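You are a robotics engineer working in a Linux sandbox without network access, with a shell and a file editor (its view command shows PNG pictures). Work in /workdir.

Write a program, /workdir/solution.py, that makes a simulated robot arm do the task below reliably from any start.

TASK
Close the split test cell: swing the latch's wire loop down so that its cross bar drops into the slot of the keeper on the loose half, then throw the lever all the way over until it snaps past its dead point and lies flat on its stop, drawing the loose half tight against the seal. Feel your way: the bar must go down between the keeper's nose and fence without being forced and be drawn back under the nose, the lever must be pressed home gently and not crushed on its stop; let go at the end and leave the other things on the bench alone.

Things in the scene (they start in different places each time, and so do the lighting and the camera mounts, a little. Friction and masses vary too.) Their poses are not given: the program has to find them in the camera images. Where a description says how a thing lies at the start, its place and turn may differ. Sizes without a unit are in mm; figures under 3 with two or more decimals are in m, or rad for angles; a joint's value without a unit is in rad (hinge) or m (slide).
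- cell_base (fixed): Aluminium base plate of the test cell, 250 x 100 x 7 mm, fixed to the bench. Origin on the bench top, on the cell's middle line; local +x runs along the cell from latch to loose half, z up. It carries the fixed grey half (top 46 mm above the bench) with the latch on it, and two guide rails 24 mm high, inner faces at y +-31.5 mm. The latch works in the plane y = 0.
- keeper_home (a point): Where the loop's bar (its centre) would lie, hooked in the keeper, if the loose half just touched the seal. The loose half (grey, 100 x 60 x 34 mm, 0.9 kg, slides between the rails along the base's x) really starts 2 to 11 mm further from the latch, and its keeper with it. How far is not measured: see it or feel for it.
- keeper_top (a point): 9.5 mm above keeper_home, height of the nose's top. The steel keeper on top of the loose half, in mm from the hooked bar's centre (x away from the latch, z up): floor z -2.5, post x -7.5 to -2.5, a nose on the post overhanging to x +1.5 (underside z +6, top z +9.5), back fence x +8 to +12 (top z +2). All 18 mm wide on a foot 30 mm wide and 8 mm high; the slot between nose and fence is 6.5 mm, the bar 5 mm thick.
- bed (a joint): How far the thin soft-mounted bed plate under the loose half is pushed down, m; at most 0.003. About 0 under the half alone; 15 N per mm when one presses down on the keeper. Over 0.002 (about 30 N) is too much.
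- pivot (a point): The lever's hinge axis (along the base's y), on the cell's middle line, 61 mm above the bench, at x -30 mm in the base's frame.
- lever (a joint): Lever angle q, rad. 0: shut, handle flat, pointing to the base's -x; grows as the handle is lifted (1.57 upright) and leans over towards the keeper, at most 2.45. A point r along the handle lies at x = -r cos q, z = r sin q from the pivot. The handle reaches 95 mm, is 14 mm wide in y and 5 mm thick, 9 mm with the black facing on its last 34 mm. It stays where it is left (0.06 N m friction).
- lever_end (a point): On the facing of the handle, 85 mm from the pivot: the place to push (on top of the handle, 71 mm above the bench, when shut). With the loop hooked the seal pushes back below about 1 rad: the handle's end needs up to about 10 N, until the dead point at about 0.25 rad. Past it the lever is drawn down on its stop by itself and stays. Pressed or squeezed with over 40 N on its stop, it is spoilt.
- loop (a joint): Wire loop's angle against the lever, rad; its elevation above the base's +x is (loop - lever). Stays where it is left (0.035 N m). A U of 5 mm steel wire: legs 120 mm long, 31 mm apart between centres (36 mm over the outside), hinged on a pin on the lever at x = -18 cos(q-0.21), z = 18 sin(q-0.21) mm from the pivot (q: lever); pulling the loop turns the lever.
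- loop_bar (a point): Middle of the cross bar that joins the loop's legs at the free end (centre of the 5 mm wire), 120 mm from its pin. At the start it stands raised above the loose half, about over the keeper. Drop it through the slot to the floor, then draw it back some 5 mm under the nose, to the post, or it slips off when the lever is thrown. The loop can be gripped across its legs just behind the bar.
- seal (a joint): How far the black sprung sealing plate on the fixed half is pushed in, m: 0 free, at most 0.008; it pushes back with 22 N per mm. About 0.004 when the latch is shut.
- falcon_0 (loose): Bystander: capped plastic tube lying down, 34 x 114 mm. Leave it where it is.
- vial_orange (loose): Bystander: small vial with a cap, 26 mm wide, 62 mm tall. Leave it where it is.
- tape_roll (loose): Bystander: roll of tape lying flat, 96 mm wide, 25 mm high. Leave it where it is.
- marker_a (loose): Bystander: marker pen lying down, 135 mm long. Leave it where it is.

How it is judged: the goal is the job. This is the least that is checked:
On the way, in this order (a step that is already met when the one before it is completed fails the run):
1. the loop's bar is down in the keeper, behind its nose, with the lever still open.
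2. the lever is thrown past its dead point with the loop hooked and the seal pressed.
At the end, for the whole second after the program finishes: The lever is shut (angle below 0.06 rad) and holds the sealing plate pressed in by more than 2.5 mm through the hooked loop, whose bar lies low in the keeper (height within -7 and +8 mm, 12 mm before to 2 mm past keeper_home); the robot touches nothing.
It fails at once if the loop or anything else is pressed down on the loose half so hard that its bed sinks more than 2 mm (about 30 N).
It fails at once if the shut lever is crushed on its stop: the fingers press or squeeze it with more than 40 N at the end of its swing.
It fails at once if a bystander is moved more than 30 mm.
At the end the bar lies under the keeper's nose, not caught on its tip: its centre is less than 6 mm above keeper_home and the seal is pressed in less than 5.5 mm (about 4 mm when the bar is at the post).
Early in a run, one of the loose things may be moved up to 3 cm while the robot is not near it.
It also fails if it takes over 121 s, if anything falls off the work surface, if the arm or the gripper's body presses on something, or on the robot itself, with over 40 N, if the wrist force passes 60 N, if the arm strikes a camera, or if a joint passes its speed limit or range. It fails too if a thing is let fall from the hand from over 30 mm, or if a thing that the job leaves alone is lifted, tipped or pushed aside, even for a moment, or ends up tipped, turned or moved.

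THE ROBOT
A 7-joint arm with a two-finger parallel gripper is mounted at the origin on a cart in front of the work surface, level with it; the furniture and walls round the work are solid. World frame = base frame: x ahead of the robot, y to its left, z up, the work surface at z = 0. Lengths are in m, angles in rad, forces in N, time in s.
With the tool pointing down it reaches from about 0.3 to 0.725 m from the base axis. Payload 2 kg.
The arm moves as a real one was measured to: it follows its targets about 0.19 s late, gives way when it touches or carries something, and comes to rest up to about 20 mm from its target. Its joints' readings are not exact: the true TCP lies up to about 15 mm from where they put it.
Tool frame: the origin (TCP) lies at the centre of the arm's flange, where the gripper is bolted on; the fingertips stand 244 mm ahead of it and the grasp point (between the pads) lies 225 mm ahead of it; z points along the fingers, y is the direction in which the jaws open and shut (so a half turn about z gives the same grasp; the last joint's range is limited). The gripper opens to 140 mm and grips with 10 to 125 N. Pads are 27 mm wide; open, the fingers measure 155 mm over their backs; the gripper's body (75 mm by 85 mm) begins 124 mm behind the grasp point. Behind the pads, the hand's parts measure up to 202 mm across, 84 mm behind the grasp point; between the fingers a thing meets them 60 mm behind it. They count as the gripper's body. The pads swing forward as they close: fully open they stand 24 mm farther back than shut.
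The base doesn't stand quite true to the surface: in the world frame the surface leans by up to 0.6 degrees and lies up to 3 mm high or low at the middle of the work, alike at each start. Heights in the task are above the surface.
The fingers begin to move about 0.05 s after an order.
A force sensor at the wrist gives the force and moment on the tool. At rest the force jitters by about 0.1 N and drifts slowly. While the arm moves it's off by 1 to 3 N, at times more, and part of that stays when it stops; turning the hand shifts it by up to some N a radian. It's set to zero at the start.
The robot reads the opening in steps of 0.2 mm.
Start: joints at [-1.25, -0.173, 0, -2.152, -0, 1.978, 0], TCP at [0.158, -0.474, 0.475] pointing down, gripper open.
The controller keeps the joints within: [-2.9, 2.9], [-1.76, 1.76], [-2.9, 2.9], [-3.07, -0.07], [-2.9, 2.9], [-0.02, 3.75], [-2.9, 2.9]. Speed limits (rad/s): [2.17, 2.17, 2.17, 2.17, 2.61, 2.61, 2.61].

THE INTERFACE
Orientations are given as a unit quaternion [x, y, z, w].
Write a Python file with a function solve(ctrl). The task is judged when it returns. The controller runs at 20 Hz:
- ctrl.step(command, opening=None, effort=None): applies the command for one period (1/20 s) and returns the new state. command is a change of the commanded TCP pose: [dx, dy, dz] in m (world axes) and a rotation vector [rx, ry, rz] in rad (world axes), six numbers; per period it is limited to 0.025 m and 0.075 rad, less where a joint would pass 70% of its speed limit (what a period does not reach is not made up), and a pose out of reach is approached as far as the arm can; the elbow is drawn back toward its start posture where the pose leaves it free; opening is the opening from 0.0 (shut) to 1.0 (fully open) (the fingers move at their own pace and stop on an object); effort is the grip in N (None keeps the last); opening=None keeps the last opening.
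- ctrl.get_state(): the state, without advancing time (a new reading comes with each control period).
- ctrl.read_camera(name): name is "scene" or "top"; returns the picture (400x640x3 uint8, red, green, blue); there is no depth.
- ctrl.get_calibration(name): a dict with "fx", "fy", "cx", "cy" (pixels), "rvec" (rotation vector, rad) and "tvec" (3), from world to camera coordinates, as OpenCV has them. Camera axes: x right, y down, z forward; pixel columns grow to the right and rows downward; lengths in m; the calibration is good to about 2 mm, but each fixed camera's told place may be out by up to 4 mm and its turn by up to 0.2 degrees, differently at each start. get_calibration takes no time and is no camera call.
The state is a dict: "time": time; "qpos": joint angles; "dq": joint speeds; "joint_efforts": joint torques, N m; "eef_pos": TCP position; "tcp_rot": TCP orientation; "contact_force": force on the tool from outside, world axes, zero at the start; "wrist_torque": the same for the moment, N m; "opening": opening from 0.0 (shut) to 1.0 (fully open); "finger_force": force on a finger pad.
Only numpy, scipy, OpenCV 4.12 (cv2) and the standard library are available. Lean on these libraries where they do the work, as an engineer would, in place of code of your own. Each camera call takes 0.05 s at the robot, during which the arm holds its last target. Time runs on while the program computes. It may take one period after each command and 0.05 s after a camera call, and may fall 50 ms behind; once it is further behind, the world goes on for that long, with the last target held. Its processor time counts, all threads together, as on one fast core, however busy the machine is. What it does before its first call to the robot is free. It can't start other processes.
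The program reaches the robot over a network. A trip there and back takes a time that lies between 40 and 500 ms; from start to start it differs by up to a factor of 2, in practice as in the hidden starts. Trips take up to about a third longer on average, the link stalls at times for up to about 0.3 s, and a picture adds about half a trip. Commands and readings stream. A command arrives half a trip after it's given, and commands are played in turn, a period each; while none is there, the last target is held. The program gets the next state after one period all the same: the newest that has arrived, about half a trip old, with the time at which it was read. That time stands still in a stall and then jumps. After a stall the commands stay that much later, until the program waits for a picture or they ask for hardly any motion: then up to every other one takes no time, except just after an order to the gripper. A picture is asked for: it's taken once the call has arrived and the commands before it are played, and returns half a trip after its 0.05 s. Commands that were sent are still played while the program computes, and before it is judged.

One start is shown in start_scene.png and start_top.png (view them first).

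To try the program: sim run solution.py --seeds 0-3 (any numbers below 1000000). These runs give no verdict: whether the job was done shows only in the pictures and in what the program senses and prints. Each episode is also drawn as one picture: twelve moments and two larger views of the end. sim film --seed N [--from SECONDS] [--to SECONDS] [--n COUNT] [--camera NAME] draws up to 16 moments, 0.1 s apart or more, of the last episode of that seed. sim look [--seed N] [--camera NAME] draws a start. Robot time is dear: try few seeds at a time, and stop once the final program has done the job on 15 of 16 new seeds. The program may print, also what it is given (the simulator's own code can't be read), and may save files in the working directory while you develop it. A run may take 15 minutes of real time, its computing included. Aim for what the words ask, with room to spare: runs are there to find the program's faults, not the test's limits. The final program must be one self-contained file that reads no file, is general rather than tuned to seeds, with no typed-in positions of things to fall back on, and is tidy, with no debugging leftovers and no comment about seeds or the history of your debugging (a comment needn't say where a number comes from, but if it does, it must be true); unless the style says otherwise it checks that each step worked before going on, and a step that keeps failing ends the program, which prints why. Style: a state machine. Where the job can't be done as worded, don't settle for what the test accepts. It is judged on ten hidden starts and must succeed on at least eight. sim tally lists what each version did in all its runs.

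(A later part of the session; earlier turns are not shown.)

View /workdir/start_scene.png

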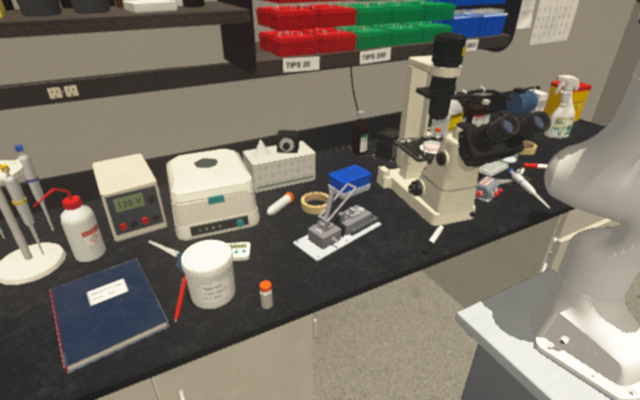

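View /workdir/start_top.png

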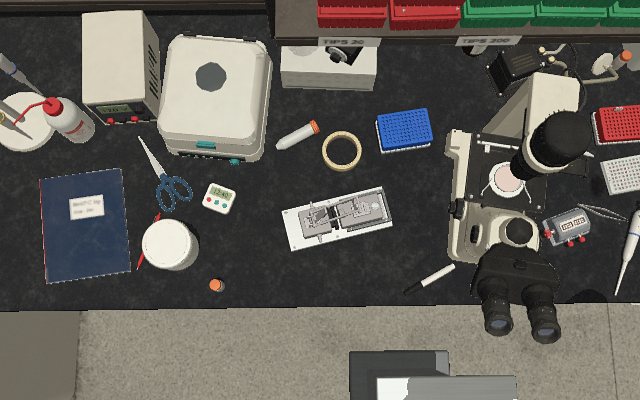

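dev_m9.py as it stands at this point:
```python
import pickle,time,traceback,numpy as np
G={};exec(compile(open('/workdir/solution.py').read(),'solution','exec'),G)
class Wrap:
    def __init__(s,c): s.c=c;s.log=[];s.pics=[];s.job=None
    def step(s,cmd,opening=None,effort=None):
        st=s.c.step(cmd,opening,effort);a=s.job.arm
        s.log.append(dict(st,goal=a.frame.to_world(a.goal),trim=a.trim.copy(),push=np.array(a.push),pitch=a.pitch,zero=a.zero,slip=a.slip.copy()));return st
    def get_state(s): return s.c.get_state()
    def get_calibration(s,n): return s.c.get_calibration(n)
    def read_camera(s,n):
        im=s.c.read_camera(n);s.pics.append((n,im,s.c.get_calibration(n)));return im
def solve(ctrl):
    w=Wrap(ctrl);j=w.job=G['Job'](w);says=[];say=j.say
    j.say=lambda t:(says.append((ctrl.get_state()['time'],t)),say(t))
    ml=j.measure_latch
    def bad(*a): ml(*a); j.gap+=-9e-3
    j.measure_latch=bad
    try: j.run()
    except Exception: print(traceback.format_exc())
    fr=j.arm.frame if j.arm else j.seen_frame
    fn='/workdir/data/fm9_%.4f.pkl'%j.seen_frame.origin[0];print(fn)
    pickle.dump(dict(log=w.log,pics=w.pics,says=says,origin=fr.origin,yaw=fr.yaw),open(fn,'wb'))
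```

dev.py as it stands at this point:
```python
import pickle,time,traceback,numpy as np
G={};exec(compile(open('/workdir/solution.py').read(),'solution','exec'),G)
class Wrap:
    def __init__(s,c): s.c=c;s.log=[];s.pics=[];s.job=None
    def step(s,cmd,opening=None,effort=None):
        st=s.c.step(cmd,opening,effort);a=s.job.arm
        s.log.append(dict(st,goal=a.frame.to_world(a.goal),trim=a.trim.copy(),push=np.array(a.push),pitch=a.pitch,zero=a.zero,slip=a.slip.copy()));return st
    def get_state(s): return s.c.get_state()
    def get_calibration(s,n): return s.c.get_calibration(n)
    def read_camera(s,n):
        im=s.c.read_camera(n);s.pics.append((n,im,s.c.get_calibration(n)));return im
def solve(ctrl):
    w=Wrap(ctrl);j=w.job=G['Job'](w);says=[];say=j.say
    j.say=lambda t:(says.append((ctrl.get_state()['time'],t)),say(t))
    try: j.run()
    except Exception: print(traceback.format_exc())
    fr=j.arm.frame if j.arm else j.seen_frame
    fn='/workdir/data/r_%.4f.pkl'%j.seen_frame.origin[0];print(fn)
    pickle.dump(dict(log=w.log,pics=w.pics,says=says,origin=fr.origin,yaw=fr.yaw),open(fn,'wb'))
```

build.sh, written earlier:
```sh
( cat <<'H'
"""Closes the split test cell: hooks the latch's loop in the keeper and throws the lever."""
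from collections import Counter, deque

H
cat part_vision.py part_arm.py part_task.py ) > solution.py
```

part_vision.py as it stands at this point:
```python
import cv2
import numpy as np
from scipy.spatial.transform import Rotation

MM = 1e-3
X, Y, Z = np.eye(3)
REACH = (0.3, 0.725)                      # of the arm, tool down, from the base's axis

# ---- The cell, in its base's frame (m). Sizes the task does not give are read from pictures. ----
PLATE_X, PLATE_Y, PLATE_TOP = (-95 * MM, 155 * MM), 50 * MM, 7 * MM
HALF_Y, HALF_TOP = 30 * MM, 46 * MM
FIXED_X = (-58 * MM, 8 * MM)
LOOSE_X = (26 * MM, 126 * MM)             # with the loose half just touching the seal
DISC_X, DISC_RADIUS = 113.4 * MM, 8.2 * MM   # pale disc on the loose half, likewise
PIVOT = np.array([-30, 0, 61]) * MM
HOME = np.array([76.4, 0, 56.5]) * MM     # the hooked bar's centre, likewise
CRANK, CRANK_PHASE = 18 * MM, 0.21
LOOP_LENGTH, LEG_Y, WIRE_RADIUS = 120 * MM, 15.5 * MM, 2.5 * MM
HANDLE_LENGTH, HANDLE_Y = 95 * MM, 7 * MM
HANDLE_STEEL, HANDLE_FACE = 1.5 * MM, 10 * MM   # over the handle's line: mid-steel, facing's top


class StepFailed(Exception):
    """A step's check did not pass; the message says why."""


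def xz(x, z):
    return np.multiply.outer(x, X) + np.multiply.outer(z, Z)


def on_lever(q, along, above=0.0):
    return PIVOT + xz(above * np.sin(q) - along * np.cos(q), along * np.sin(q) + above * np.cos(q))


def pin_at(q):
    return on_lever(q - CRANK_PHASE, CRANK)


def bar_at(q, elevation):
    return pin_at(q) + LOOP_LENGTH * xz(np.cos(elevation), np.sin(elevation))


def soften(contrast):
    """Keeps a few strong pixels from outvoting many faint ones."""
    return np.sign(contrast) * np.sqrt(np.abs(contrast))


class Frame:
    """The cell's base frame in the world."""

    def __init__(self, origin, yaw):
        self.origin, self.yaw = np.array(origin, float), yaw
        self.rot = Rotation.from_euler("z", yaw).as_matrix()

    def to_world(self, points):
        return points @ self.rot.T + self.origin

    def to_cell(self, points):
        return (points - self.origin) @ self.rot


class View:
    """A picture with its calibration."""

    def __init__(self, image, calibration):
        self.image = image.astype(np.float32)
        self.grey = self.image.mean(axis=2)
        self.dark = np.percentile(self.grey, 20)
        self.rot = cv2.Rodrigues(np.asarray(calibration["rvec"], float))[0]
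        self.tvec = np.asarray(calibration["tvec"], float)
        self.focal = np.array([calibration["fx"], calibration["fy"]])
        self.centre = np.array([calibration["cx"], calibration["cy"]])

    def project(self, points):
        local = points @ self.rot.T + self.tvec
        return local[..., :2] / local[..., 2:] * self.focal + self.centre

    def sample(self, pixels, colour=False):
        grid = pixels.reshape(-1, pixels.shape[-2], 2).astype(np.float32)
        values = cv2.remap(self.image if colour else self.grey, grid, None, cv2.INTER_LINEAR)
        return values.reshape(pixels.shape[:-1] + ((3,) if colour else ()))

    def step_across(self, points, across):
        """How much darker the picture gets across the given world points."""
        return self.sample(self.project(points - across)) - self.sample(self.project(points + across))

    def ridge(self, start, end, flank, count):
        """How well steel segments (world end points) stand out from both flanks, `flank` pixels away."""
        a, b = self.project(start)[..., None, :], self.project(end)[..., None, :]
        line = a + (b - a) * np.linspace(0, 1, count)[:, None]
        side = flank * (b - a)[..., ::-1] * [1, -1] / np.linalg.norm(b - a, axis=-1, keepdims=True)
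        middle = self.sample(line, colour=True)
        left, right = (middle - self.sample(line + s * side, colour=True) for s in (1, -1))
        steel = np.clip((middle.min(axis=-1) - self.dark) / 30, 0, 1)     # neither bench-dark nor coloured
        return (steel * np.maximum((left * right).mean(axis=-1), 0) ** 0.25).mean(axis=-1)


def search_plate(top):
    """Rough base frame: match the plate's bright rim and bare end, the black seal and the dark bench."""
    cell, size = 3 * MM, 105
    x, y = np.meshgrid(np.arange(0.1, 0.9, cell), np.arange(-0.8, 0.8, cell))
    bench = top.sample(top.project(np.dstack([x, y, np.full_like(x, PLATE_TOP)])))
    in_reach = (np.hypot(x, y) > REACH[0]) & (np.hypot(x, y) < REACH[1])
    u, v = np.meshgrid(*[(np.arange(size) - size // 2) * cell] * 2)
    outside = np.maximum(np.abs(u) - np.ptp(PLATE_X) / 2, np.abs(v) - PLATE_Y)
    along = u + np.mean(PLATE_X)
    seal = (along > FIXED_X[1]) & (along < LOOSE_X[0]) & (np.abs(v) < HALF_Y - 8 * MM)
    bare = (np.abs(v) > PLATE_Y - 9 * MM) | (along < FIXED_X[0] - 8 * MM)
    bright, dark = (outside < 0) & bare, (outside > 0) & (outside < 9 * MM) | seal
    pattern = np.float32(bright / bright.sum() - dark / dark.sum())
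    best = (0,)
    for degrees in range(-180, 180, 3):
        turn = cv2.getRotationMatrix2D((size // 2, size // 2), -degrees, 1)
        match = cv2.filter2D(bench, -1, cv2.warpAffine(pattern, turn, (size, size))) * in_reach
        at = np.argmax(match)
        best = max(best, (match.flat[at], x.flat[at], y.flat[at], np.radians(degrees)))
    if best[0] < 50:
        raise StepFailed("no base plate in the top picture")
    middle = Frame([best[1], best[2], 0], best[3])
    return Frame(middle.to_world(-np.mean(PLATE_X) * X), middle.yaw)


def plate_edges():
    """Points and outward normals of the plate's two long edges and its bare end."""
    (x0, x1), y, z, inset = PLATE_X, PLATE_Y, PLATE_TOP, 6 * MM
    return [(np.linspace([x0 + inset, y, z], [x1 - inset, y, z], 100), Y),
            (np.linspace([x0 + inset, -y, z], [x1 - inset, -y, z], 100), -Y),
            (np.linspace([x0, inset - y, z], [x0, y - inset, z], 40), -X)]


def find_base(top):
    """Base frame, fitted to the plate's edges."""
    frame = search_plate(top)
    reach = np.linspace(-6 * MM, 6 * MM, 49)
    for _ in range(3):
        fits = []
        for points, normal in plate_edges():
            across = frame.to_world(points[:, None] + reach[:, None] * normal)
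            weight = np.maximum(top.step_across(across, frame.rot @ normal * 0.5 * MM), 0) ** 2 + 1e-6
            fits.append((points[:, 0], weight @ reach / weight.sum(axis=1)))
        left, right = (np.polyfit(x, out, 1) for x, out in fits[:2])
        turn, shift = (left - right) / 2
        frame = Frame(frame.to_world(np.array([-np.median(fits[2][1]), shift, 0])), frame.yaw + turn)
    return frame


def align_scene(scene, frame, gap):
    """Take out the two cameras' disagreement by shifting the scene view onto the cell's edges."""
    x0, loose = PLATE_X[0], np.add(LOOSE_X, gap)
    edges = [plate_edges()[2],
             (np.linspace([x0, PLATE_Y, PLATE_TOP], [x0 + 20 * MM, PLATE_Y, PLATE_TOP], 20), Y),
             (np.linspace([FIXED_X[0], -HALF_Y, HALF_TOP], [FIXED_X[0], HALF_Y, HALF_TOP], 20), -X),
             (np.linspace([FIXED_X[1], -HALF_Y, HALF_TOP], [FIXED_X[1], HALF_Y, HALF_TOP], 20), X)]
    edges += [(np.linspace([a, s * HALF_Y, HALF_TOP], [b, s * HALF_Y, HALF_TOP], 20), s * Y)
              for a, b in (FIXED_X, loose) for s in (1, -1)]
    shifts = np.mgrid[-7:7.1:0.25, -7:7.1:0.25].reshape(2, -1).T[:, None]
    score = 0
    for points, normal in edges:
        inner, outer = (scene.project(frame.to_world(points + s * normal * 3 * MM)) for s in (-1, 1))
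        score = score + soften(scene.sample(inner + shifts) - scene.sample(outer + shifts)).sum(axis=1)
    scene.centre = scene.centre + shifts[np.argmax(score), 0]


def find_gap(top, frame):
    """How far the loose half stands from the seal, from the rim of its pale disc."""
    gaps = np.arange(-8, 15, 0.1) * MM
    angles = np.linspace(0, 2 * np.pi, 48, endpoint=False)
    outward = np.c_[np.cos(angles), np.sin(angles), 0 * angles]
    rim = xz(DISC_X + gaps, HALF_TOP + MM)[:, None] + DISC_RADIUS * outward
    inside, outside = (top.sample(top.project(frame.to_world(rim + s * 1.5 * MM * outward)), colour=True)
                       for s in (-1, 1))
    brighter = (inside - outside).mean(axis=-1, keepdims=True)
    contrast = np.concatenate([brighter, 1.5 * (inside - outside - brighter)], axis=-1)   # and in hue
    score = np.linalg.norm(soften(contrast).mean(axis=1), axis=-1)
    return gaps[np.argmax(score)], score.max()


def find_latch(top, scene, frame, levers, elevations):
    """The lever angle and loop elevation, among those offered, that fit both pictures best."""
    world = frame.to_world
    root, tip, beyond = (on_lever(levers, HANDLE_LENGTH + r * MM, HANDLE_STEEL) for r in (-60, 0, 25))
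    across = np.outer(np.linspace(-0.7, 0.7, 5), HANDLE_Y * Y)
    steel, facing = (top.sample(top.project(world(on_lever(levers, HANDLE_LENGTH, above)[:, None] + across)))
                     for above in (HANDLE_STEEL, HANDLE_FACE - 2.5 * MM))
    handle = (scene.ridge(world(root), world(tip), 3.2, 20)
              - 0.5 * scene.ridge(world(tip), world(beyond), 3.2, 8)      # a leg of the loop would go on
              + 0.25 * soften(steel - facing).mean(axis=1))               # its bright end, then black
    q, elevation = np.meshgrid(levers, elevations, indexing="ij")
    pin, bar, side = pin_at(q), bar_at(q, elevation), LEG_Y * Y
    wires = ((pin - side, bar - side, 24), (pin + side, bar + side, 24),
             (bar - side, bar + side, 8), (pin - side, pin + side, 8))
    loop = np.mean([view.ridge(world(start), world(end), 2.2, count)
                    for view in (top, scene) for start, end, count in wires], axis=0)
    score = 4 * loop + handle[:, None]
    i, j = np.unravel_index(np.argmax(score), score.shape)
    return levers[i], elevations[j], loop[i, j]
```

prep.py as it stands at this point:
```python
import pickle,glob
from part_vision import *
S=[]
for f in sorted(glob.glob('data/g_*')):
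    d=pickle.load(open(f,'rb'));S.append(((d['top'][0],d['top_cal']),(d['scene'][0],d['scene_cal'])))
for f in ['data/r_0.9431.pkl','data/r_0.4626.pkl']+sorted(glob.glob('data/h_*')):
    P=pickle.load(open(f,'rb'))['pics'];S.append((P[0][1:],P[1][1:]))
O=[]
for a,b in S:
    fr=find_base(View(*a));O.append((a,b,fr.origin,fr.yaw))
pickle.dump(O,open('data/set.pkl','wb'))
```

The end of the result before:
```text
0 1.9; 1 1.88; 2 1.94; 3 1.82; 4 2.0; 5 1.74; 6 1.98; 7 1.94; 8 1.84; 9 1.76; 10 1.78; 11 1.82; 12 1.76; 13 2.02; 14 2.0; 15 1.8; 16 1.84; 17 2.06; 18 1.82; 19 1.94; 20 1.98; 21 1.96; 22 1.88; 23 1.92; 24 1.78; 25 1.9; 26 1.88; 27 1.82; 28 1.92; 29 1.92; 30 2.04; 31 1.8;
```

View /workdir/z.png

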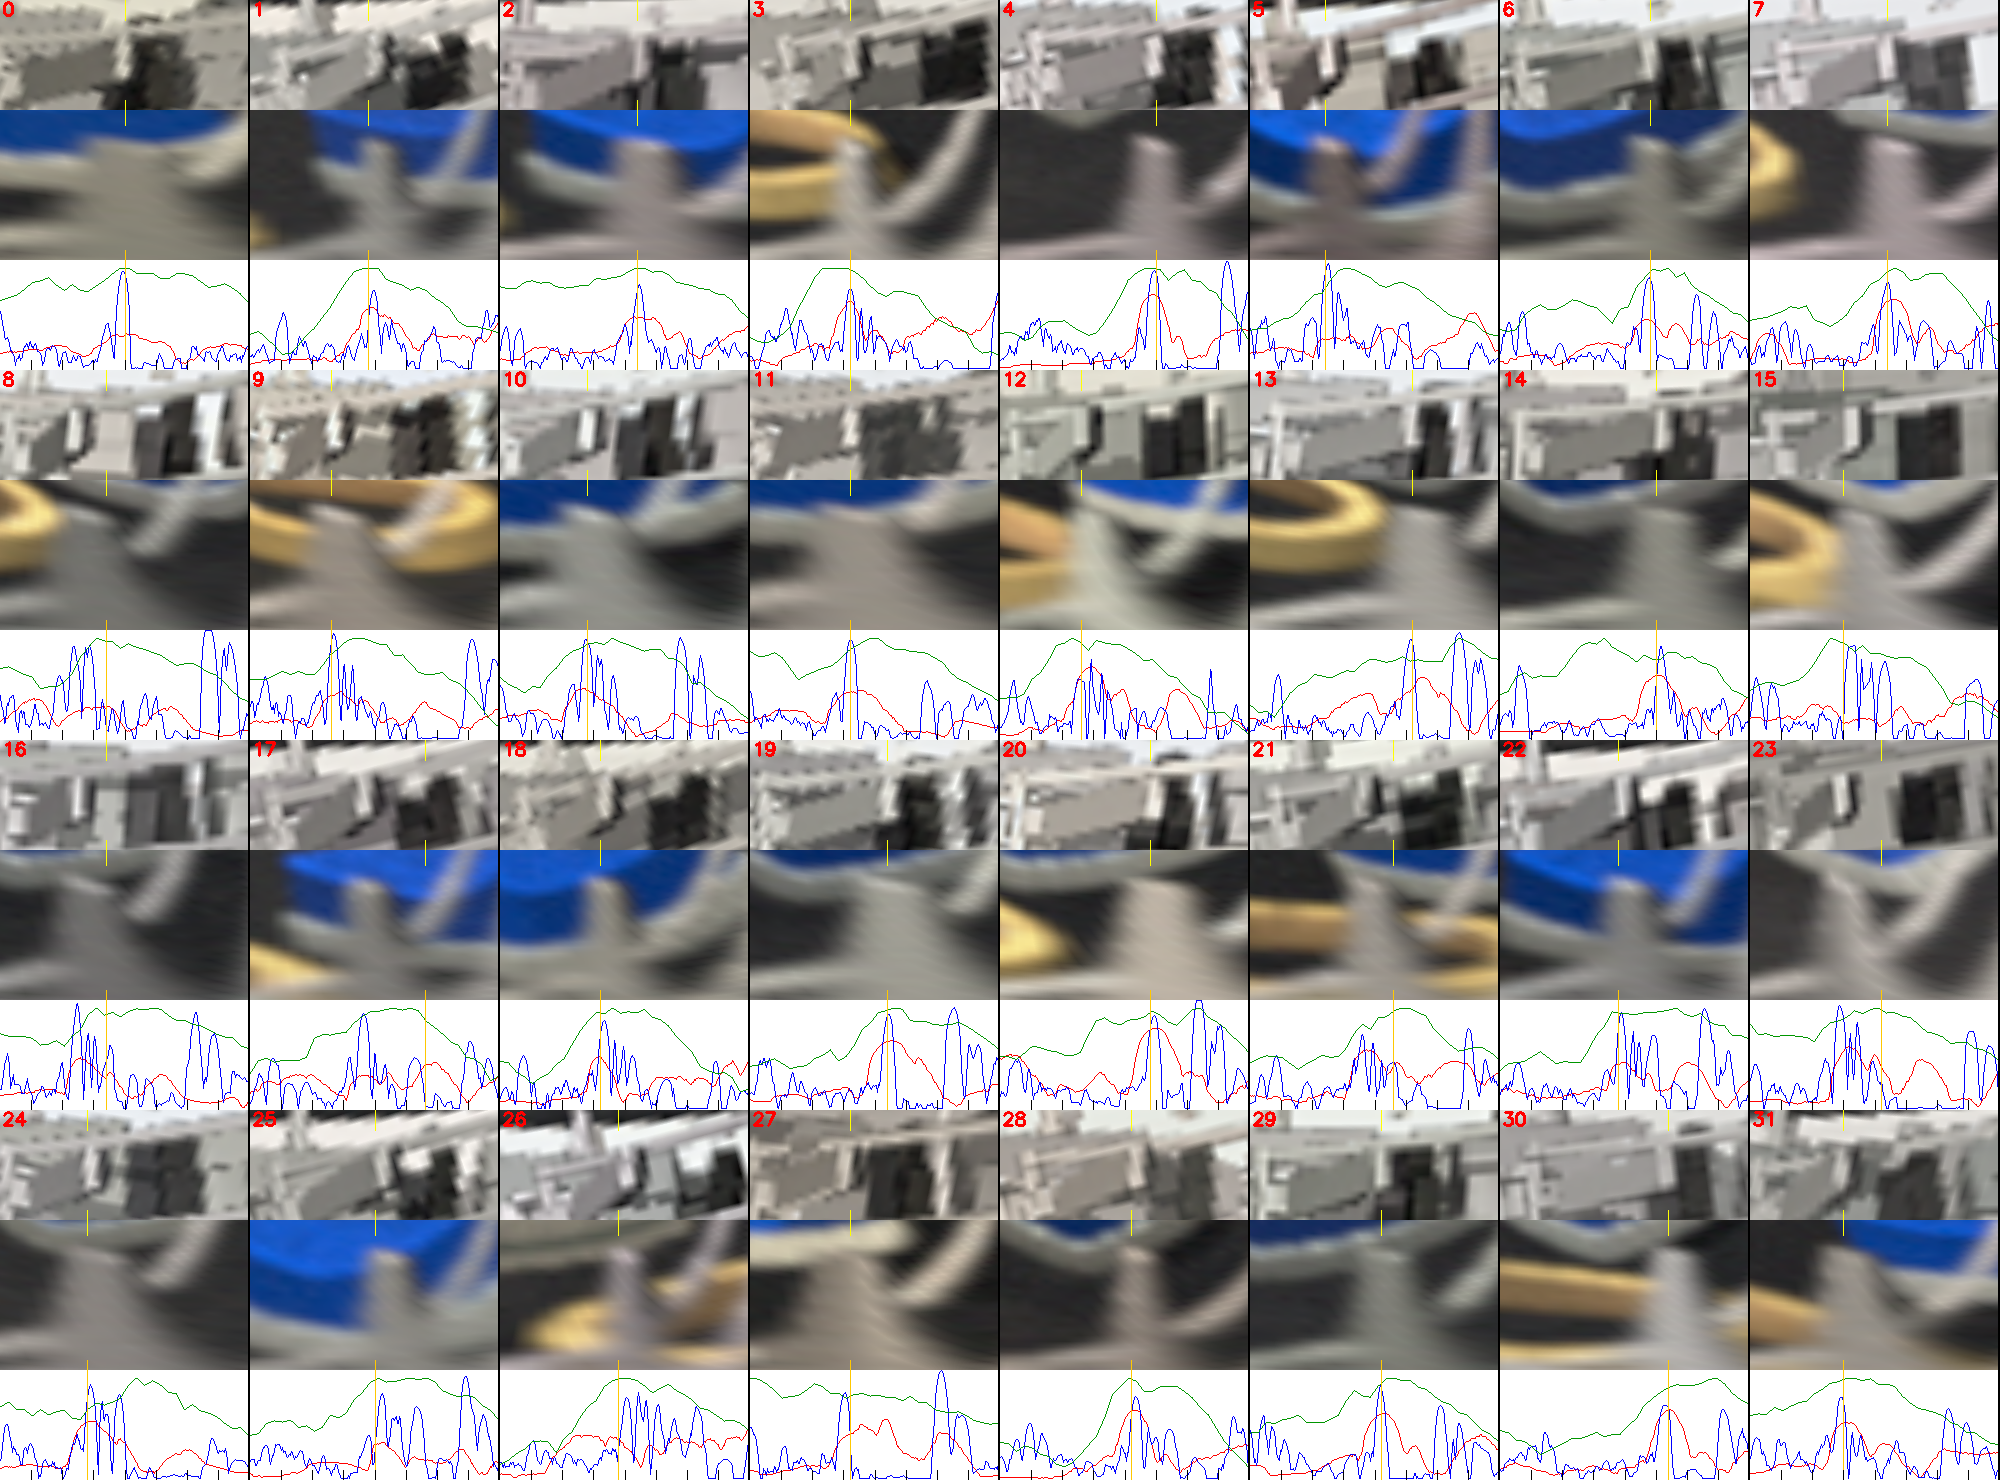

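```bash
cd /workdir; python3 - <<'E'
s=open('part_vision.py').read()
a=s.index("def find_latch")
s=s[:a]+'''def find_latch(top, scene, frame):
    """The lever's angle and the loop's elevation that fit both pictures best, and how clear the loop is."""
    world = frame.to_world
    levers, elevations = np.arange(1.0, 2.46, 0.0125), np.arange(-0.2, 1.25, 0.02)

    # From above the handle's end is bright, between its grey underside and its black facing.
    across = np.outer(np.linspace(-0.7, 0.7, 5), HANDLE_Y * Y)
    under, end, facing = (top.sample(top.project(world(on_lever(levers, HANDLE_LENGTH, above)[:, None] + across)))
                          for above in HANDLE_STEEL + np.array([-5, 0, 5]) * MM)
    end_on = (top.is_steel(under) * soften(np.clip(end - np.maximum(under, facing), 0, 60))).mean(axis=1)
    root, tip = (world(on_lever(levers, along, HANDLE_STEEL)) for along in (55 * MM, HANDLE_LENGTH))
    handle = end_on + scene.ridge(root, tip, 3.2, 16)

    q, elevation = np.meshgrid(levers, elevations, indexing="ij")
    pin, bar, side = pin_at(q), bar_at(q, elevation), LEG_Y * Y
    wires = ((pin - side, bar - side, 24), (pin + side, bar + side, 24),
             (bar - side, bar + side, 8), (pin - side, pin + side, 8))
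    loop = np.mean([view.ridge(world(a), world(b), 2.2, count)
                    for view in (top, scene) for a, b, count in wires], axis=0)
    score = 3 * loop + handle[:, None]
    i, j = np.unravel_index(np.argmax(score), score.shape)
    return levers[i], elevations[j], loop[i, j]
'''
s=s.replace('''        steel = np.clip((middle.min(axis=-1) - self.dark) / 30, 0, 1)     # neither bench-dark nor coloured
''','''        steel = self.is_steel(middle.min(axis=-1))
''').replace('''    def step_across''','''    def is_steel(self, brightness):
        """0 for anything as dark as the bench, rising to 1."""
        return np.clip((brightness - self.dark) / 30, 0, 1)

    def step_across''')
open('part_vision.py','w').write(s)
s=open('part_task.py').read()
s=s.replace('''find_latch(
            top, scene, self.seen_frame, np.arange(1.0, 2.46, 0.02), np.arange(-0.2, 1.25, 0.015))''','find_latch(top, scene, self.seen_frame)')
open('part_task.py','w').write(s)
E
cat > ev.py <<'E'
import pickle,numpy as np
G={};exec(open('part_vision.py').read().replace("return levers[i], elevations[j], loop[i, j]","return levers[i], elevations[j], loop[i, j],levers,score.max(1)"),G);globals().update({k:v for k,v in G.items() if k[0]!='_'})
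T=[1.89,1.90,1.95,1.82,2.0,1.755,1.98,1.94,1.74,1.77,1.78,1.82,1.79,2.02,2.01,1.83,1.745,1.865,1.835,1.945,1.995,1.865,1.89,1.79,1.79,1.92,1.91,1.80,1.935,1.92,2.03,1.79]
for k,(a,b,o,y) in enumerate(pickle.load(open('data/set.pkl','rb'))):
    top,sc,fr=View(*a),View(*b),Frame(o,y);gap=find_gap(top,fr)[0];align_scene(sc,fr,gap)
    q,el,s,L,S=find_latch(top,sc,fr);far=np.abs(L-T[k])>.07
    print(k,'err %+.3f el %.2f clarity %.1f margin %.1f (at %.2f)'%(q-T[k],el,s,S[~far].max()-S[far].max(),L[far][S[far].argmax()]))
E
python3 ev.py
```

```text
0 err +0.010 el 0.46 clarity 4.7 margin 7.9 (at 1.50)
1 err -0.013 el 0.72 clarity 5.8 margin 7.6 (at 1.97)
2 err -0.000 el 0.44 clarity 4.7 margin 7.6 (at 1.31)
3 err +0.005 el 0.72 clarity 6.6 margin 4.5 (at 2.31)
4 err -0.013 el 0.52 clarity 6.1 margin 7.1 (at 2.24)
5 err -0.005 el 0.88 clarity 5.0 margin 3.2 (at 1.97)
6 err -0.005 el 0.50 clarity 5.1 margin 7.1 (at 2.06)
7 err -0.003 el 0.44 clarity 5.5 margin 7.5 (at 2.07)
8 err +0.010 el 0.72 clarity 4.5 margin 0.3 (at 1.86)
9 err +0.005 el 0.72 clarity 5.5 margin 4.9 (at 1.85)
10 err -0.005 el 0.80 clarity 5.3 margin 4.0 (at 1.86)
11 err +0.005 el 0.66 clarity 5.1 margin 7.7 (at 1.90)
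12 err -0.028 el 0.70 clarity 5.5 margin 3.7 (at 1.89)
13 err -0.008 el 0.52 clarity 5.2 margin 3.4 (at 2.19)
14 err +0.002 el 0.38 clarity 5.5 margin 8.8 (at 1.56)
15 err +0.007 el 0.52 clarity 6.1 margin 3.3 (at 1.94)
16 err +0.005 el 0.80 clarity 4.4 margin 2.7 (at 1.85)
17 err +0.010 el 0.74 clarity 5.3 margin 5.5 (at 2.04)
18 err -0.010 el 0.72 clarity 5.1 margin 7.5 (at 1.91)
19 err -0.008 el 0.52 clarity 5.9 margin 8.9 (at 2.16)
20 err -0.008 el 0.38 clarity 6.4 margin 7.0 (at 2.15)
21 err -0.003 el 0.66 clarity 5.0 margin 3.8 (at 1.97)
22 err -0.003 el 0.74 clarity 5.3 margin 3.5 (at 1.97)
23 err +0.010 el 0.72 clarity 4.7 margin 2.9 (at 1.90)
24 err -0.003 el 0.68 clarity 4.6 margin 3.4 (at 1.87)
25 err +0.005 el 0.66 clarity 4.6 margin 4.2 (at 2.04)
26 err -0.023 el 0.74 clarity 5.4 margin 1.7 (at 2.12)
27 err +0.012 el 0.60 clarity 4.7 margin 1.3 (at 2.12)
28 err +0.002 el 0.46 clarity 5.7 margin 9.6 (at 2.02)
29 err +0.005 el 0.50 clarity 5.3 margin 10.7 (at 2.24)
30 err +0.007 el 0.38 clarity 5.3 margin 7.0 (at 2.22)
31 err -0.003 el 0.54 clarity 4.7 margin 6.4 (at 1.96)
```

```bash
cd /workdir; sed -i 's/score = 3 \* loop/score = 2 * loop/' part_vision.py; python3 ev.py | awk '{print $3,$9}' | tr '\n' ';'; echo; sh build.sh; sim run dev_m9.py --seeds 6; sim run dev.py --seeds 9-11
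```

```text
+0.010 7.1;-0.013 7.1;-0.000 7.2;+0.005 2.4;-0.013 6.0;-0.005 3.2;-0.005 6.4;-0.003 7.5;-0.003 0.7;+0.005 5.1;-0.005 4.1;+0.005 7.9;-0.028 3.8;-0.008 3.8;+0.002 8.4;+0.007 2.0;+0.005 3.2;+0.010 5.5;-0.010 7.5;-0.008 8.7;-0.008 7.0;-0.003 4.2;-0.003 3.6;+0.010 3.1;-0.003 3.6;+0.005 4.2;-0.010 0.9;+0.012 0.9;+0.002 9.5;+0.005 9.5;+0.007 6.9;-0.003 6.4;
seed 6: ran (94.57 s, 0.74 s of it while the program computed)
  peaks (forces smoothed over 0.04 s; joint_speed as a share of its limit): {'wrist_N': 12.29, 'joint_speed': 0.3}
  printed:
    [  2.0 s] gap 11.5 mm, lever 1.94 rad, loop raised 0.44 rad
    [ 14.6 s] the plate is +9.3 mm from its seen height
    [ 18.6 s] the fixed half's end is -0.7 mm from its seen place
    [ 24.6 s] the fixed half's side is +9.6 mm from its seen place
    [ 38.8 s] the loose half's top is -3.2 mm off; the bar rests at x, z = 13.0, 10.9 mm from the hook
    [ 42.0 s] holding the loop (34.4 mm), -1.9 mm off centre
    [ 49.5 s] the bar is lowered to x, z = 7.4, 10.3 mm from the hook
    [ 49.5 s] lower_bar failed: the bar came down on the nose
    [ 57.7 s] the bar is lowered to x, z = 7.0, 10.3 mm from the hook
    [ 57.7 s] lower_bar failed: the bar came down on the nose
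    [ 65.2 s] the bar is lowered to x, z = 7.9, 6.7 mm from the hook
    [ 70.0 s] drawn back to x, z = -8.9, -0.4 mm with 8.3 N
    [ 72.2 s] the bar lifts 3.6 mm against 5.0 N
    [ 85.0 s] threw the lever from 1.29 rad with up to 7.1 N
    [ 87.2 s] the handle stops +3.6 mm from its shut height
    [ 93.0 s] the seal is pressed in 3.5 mm
    [ 93.0 s] done: the cell is shut
    /workdir/data/fm9_0.5091.pkl
seed 6 drawn, picture: /workdir/pics/film_42_6.png
1 run
seed 9: ran (79.47 s, 0.93 s of it while the program computed)
  peaks (forces smoothed over 0.04 s; joint_speed as a share of its limit): {'wrist_N': 10.18, 'joint_speed': 0.29}
  printed:
    [  2.3 s] gap 8.8 mm, lever 1.74 rad, loop raised 0.72 rad
    [ 14.9 s] the plate is +8.5 mm from its seen height
    [ 19.0 s] the fixed half's end is +2.8 mm from its seen place
    [ 25.1 s] the fixed half's side is +4.6 mm from its seen place
    [ 38.6 s] the loose half's top is -2.4 mm off; the bar rests at x, z = 3.2, 11.1 mm from the hook
    [ 42.0 s] holding the loop (34.7 mm), -1.2 mm off centre
    [ 50.1 s] the bar is lowered to x, z = 8.6, 5.9 mm from the hook
    [ 54.9 s] drawn back to x, z = -5.0, -0.4 mm with 9.1 N
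    [ 57.1 s] the bar lifts 3.8 mm against 6.6 N
    [ 69.7 s] threw the lever from 1.19 rad with up to 7.0 N
    [ 72.4 s] the handle stops +2.7 mm from its shut height
    [ 77.9 s] the seal is pressed in 3.7 mm
    [ 77.9 s] done: the cell is shut
    /workdir/data/r_0.4908.pkl
seed 10: ran (69.11 s, 0.68 s of it while the program computed)
  peaks (forces smoothed over 0.04 s; joint_speed as a share of its limit): {'wrist_N': 10.53, 'joint_speed': 0.3}
  printed:
    [  1.8 s] gap 7.1 mm, lever 1.86 rad, loop raised 0.76 rad
    [ 14.2 s] the plate is +9.2 mm from its seen height
    [ 18.1 s] the fixed half's end is +0.2 mm from its seen place
    [ 23.2 s] the fixed half's side is +11.2 mm from its seen place
    [ 37.1 s] the loose half's top is -3.7 mm off; the bar rests at x, z = 6.3, 6.3 mm from the hook
    [ 40.1 s] holding the loop (34.4 mm), -1.3 mm off centre
    [ 44.9 s] drawn back to x, z = -3.3, -0.5 mm with 9.7 N
    [ 47.1 s] the bar lifts 3.6 mm against 5.2 N
    [ 59.7 s] threw the lever from 1.23 rad with up to 7.2 N
    [ 62.1 s] the handle stops +4.1 mm from its shut height
    [ 67.6 s] the seal is pressed in 3.5 mm
    [ 67.6 s] done: the cell is shut
    /workdir/data/r_0.4804.pkl
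seed 11: ran (74.86 s, 0.65 s of it while the program computed)
  peaks (forces smoothed over 0.04 s; joint_speed as a share of its limit): {'wrist_N': 12.73, 'joint_speed': 0.31}
  printed:
    [  1.5 s] gap 3.7 mm, lever 2.00 rad, loop raised 0.52 rad
    [ 13.9 s] the plate is +9.6 mm from its seen height
    [ 17.3 s] the fixed half's end is -5.6 mm from its seen place
    [ 22.0 s] the fixed half's side is +16.2 mm from its seen place
    [ 36.2 s] the loose half's top is -4.3 mm off; the bar rests at x, z = 12.1, 6.4 mm from the hook
    [ 39.1 s] holding the loop (34.7 mm), -1.4 mm off centre
    [ 46.4 s] the bar is lowered to x, z = 7.2, 5.2 mm from the hook
    [ 51.2 s] drawn back to x, z = -2.1, -0.3 mm with 12.5 N
    [ 53.4 s] the bar lifts 3.8 mm against 4.7 N
    [ 65.8 s] threw the lever from 1.18 rad with up to 7.8 N
    [ 67.8 s] the handle stops +4.7 mm from its shut height
    [ 73.4 s] the seal is pressed in 3.8 mm
    [ 73.4 s] done: the cell is shut
    /workdir/data/r_0.4685.pkl
seed 9 drawn, picture: /workdir/pics/film_45_9.png
seed 10 drawn, picture: /workdir/pics/film_45_10.png
seed 11 drawn, picture: /workdir/pics/film_45_11.png
3 run
```

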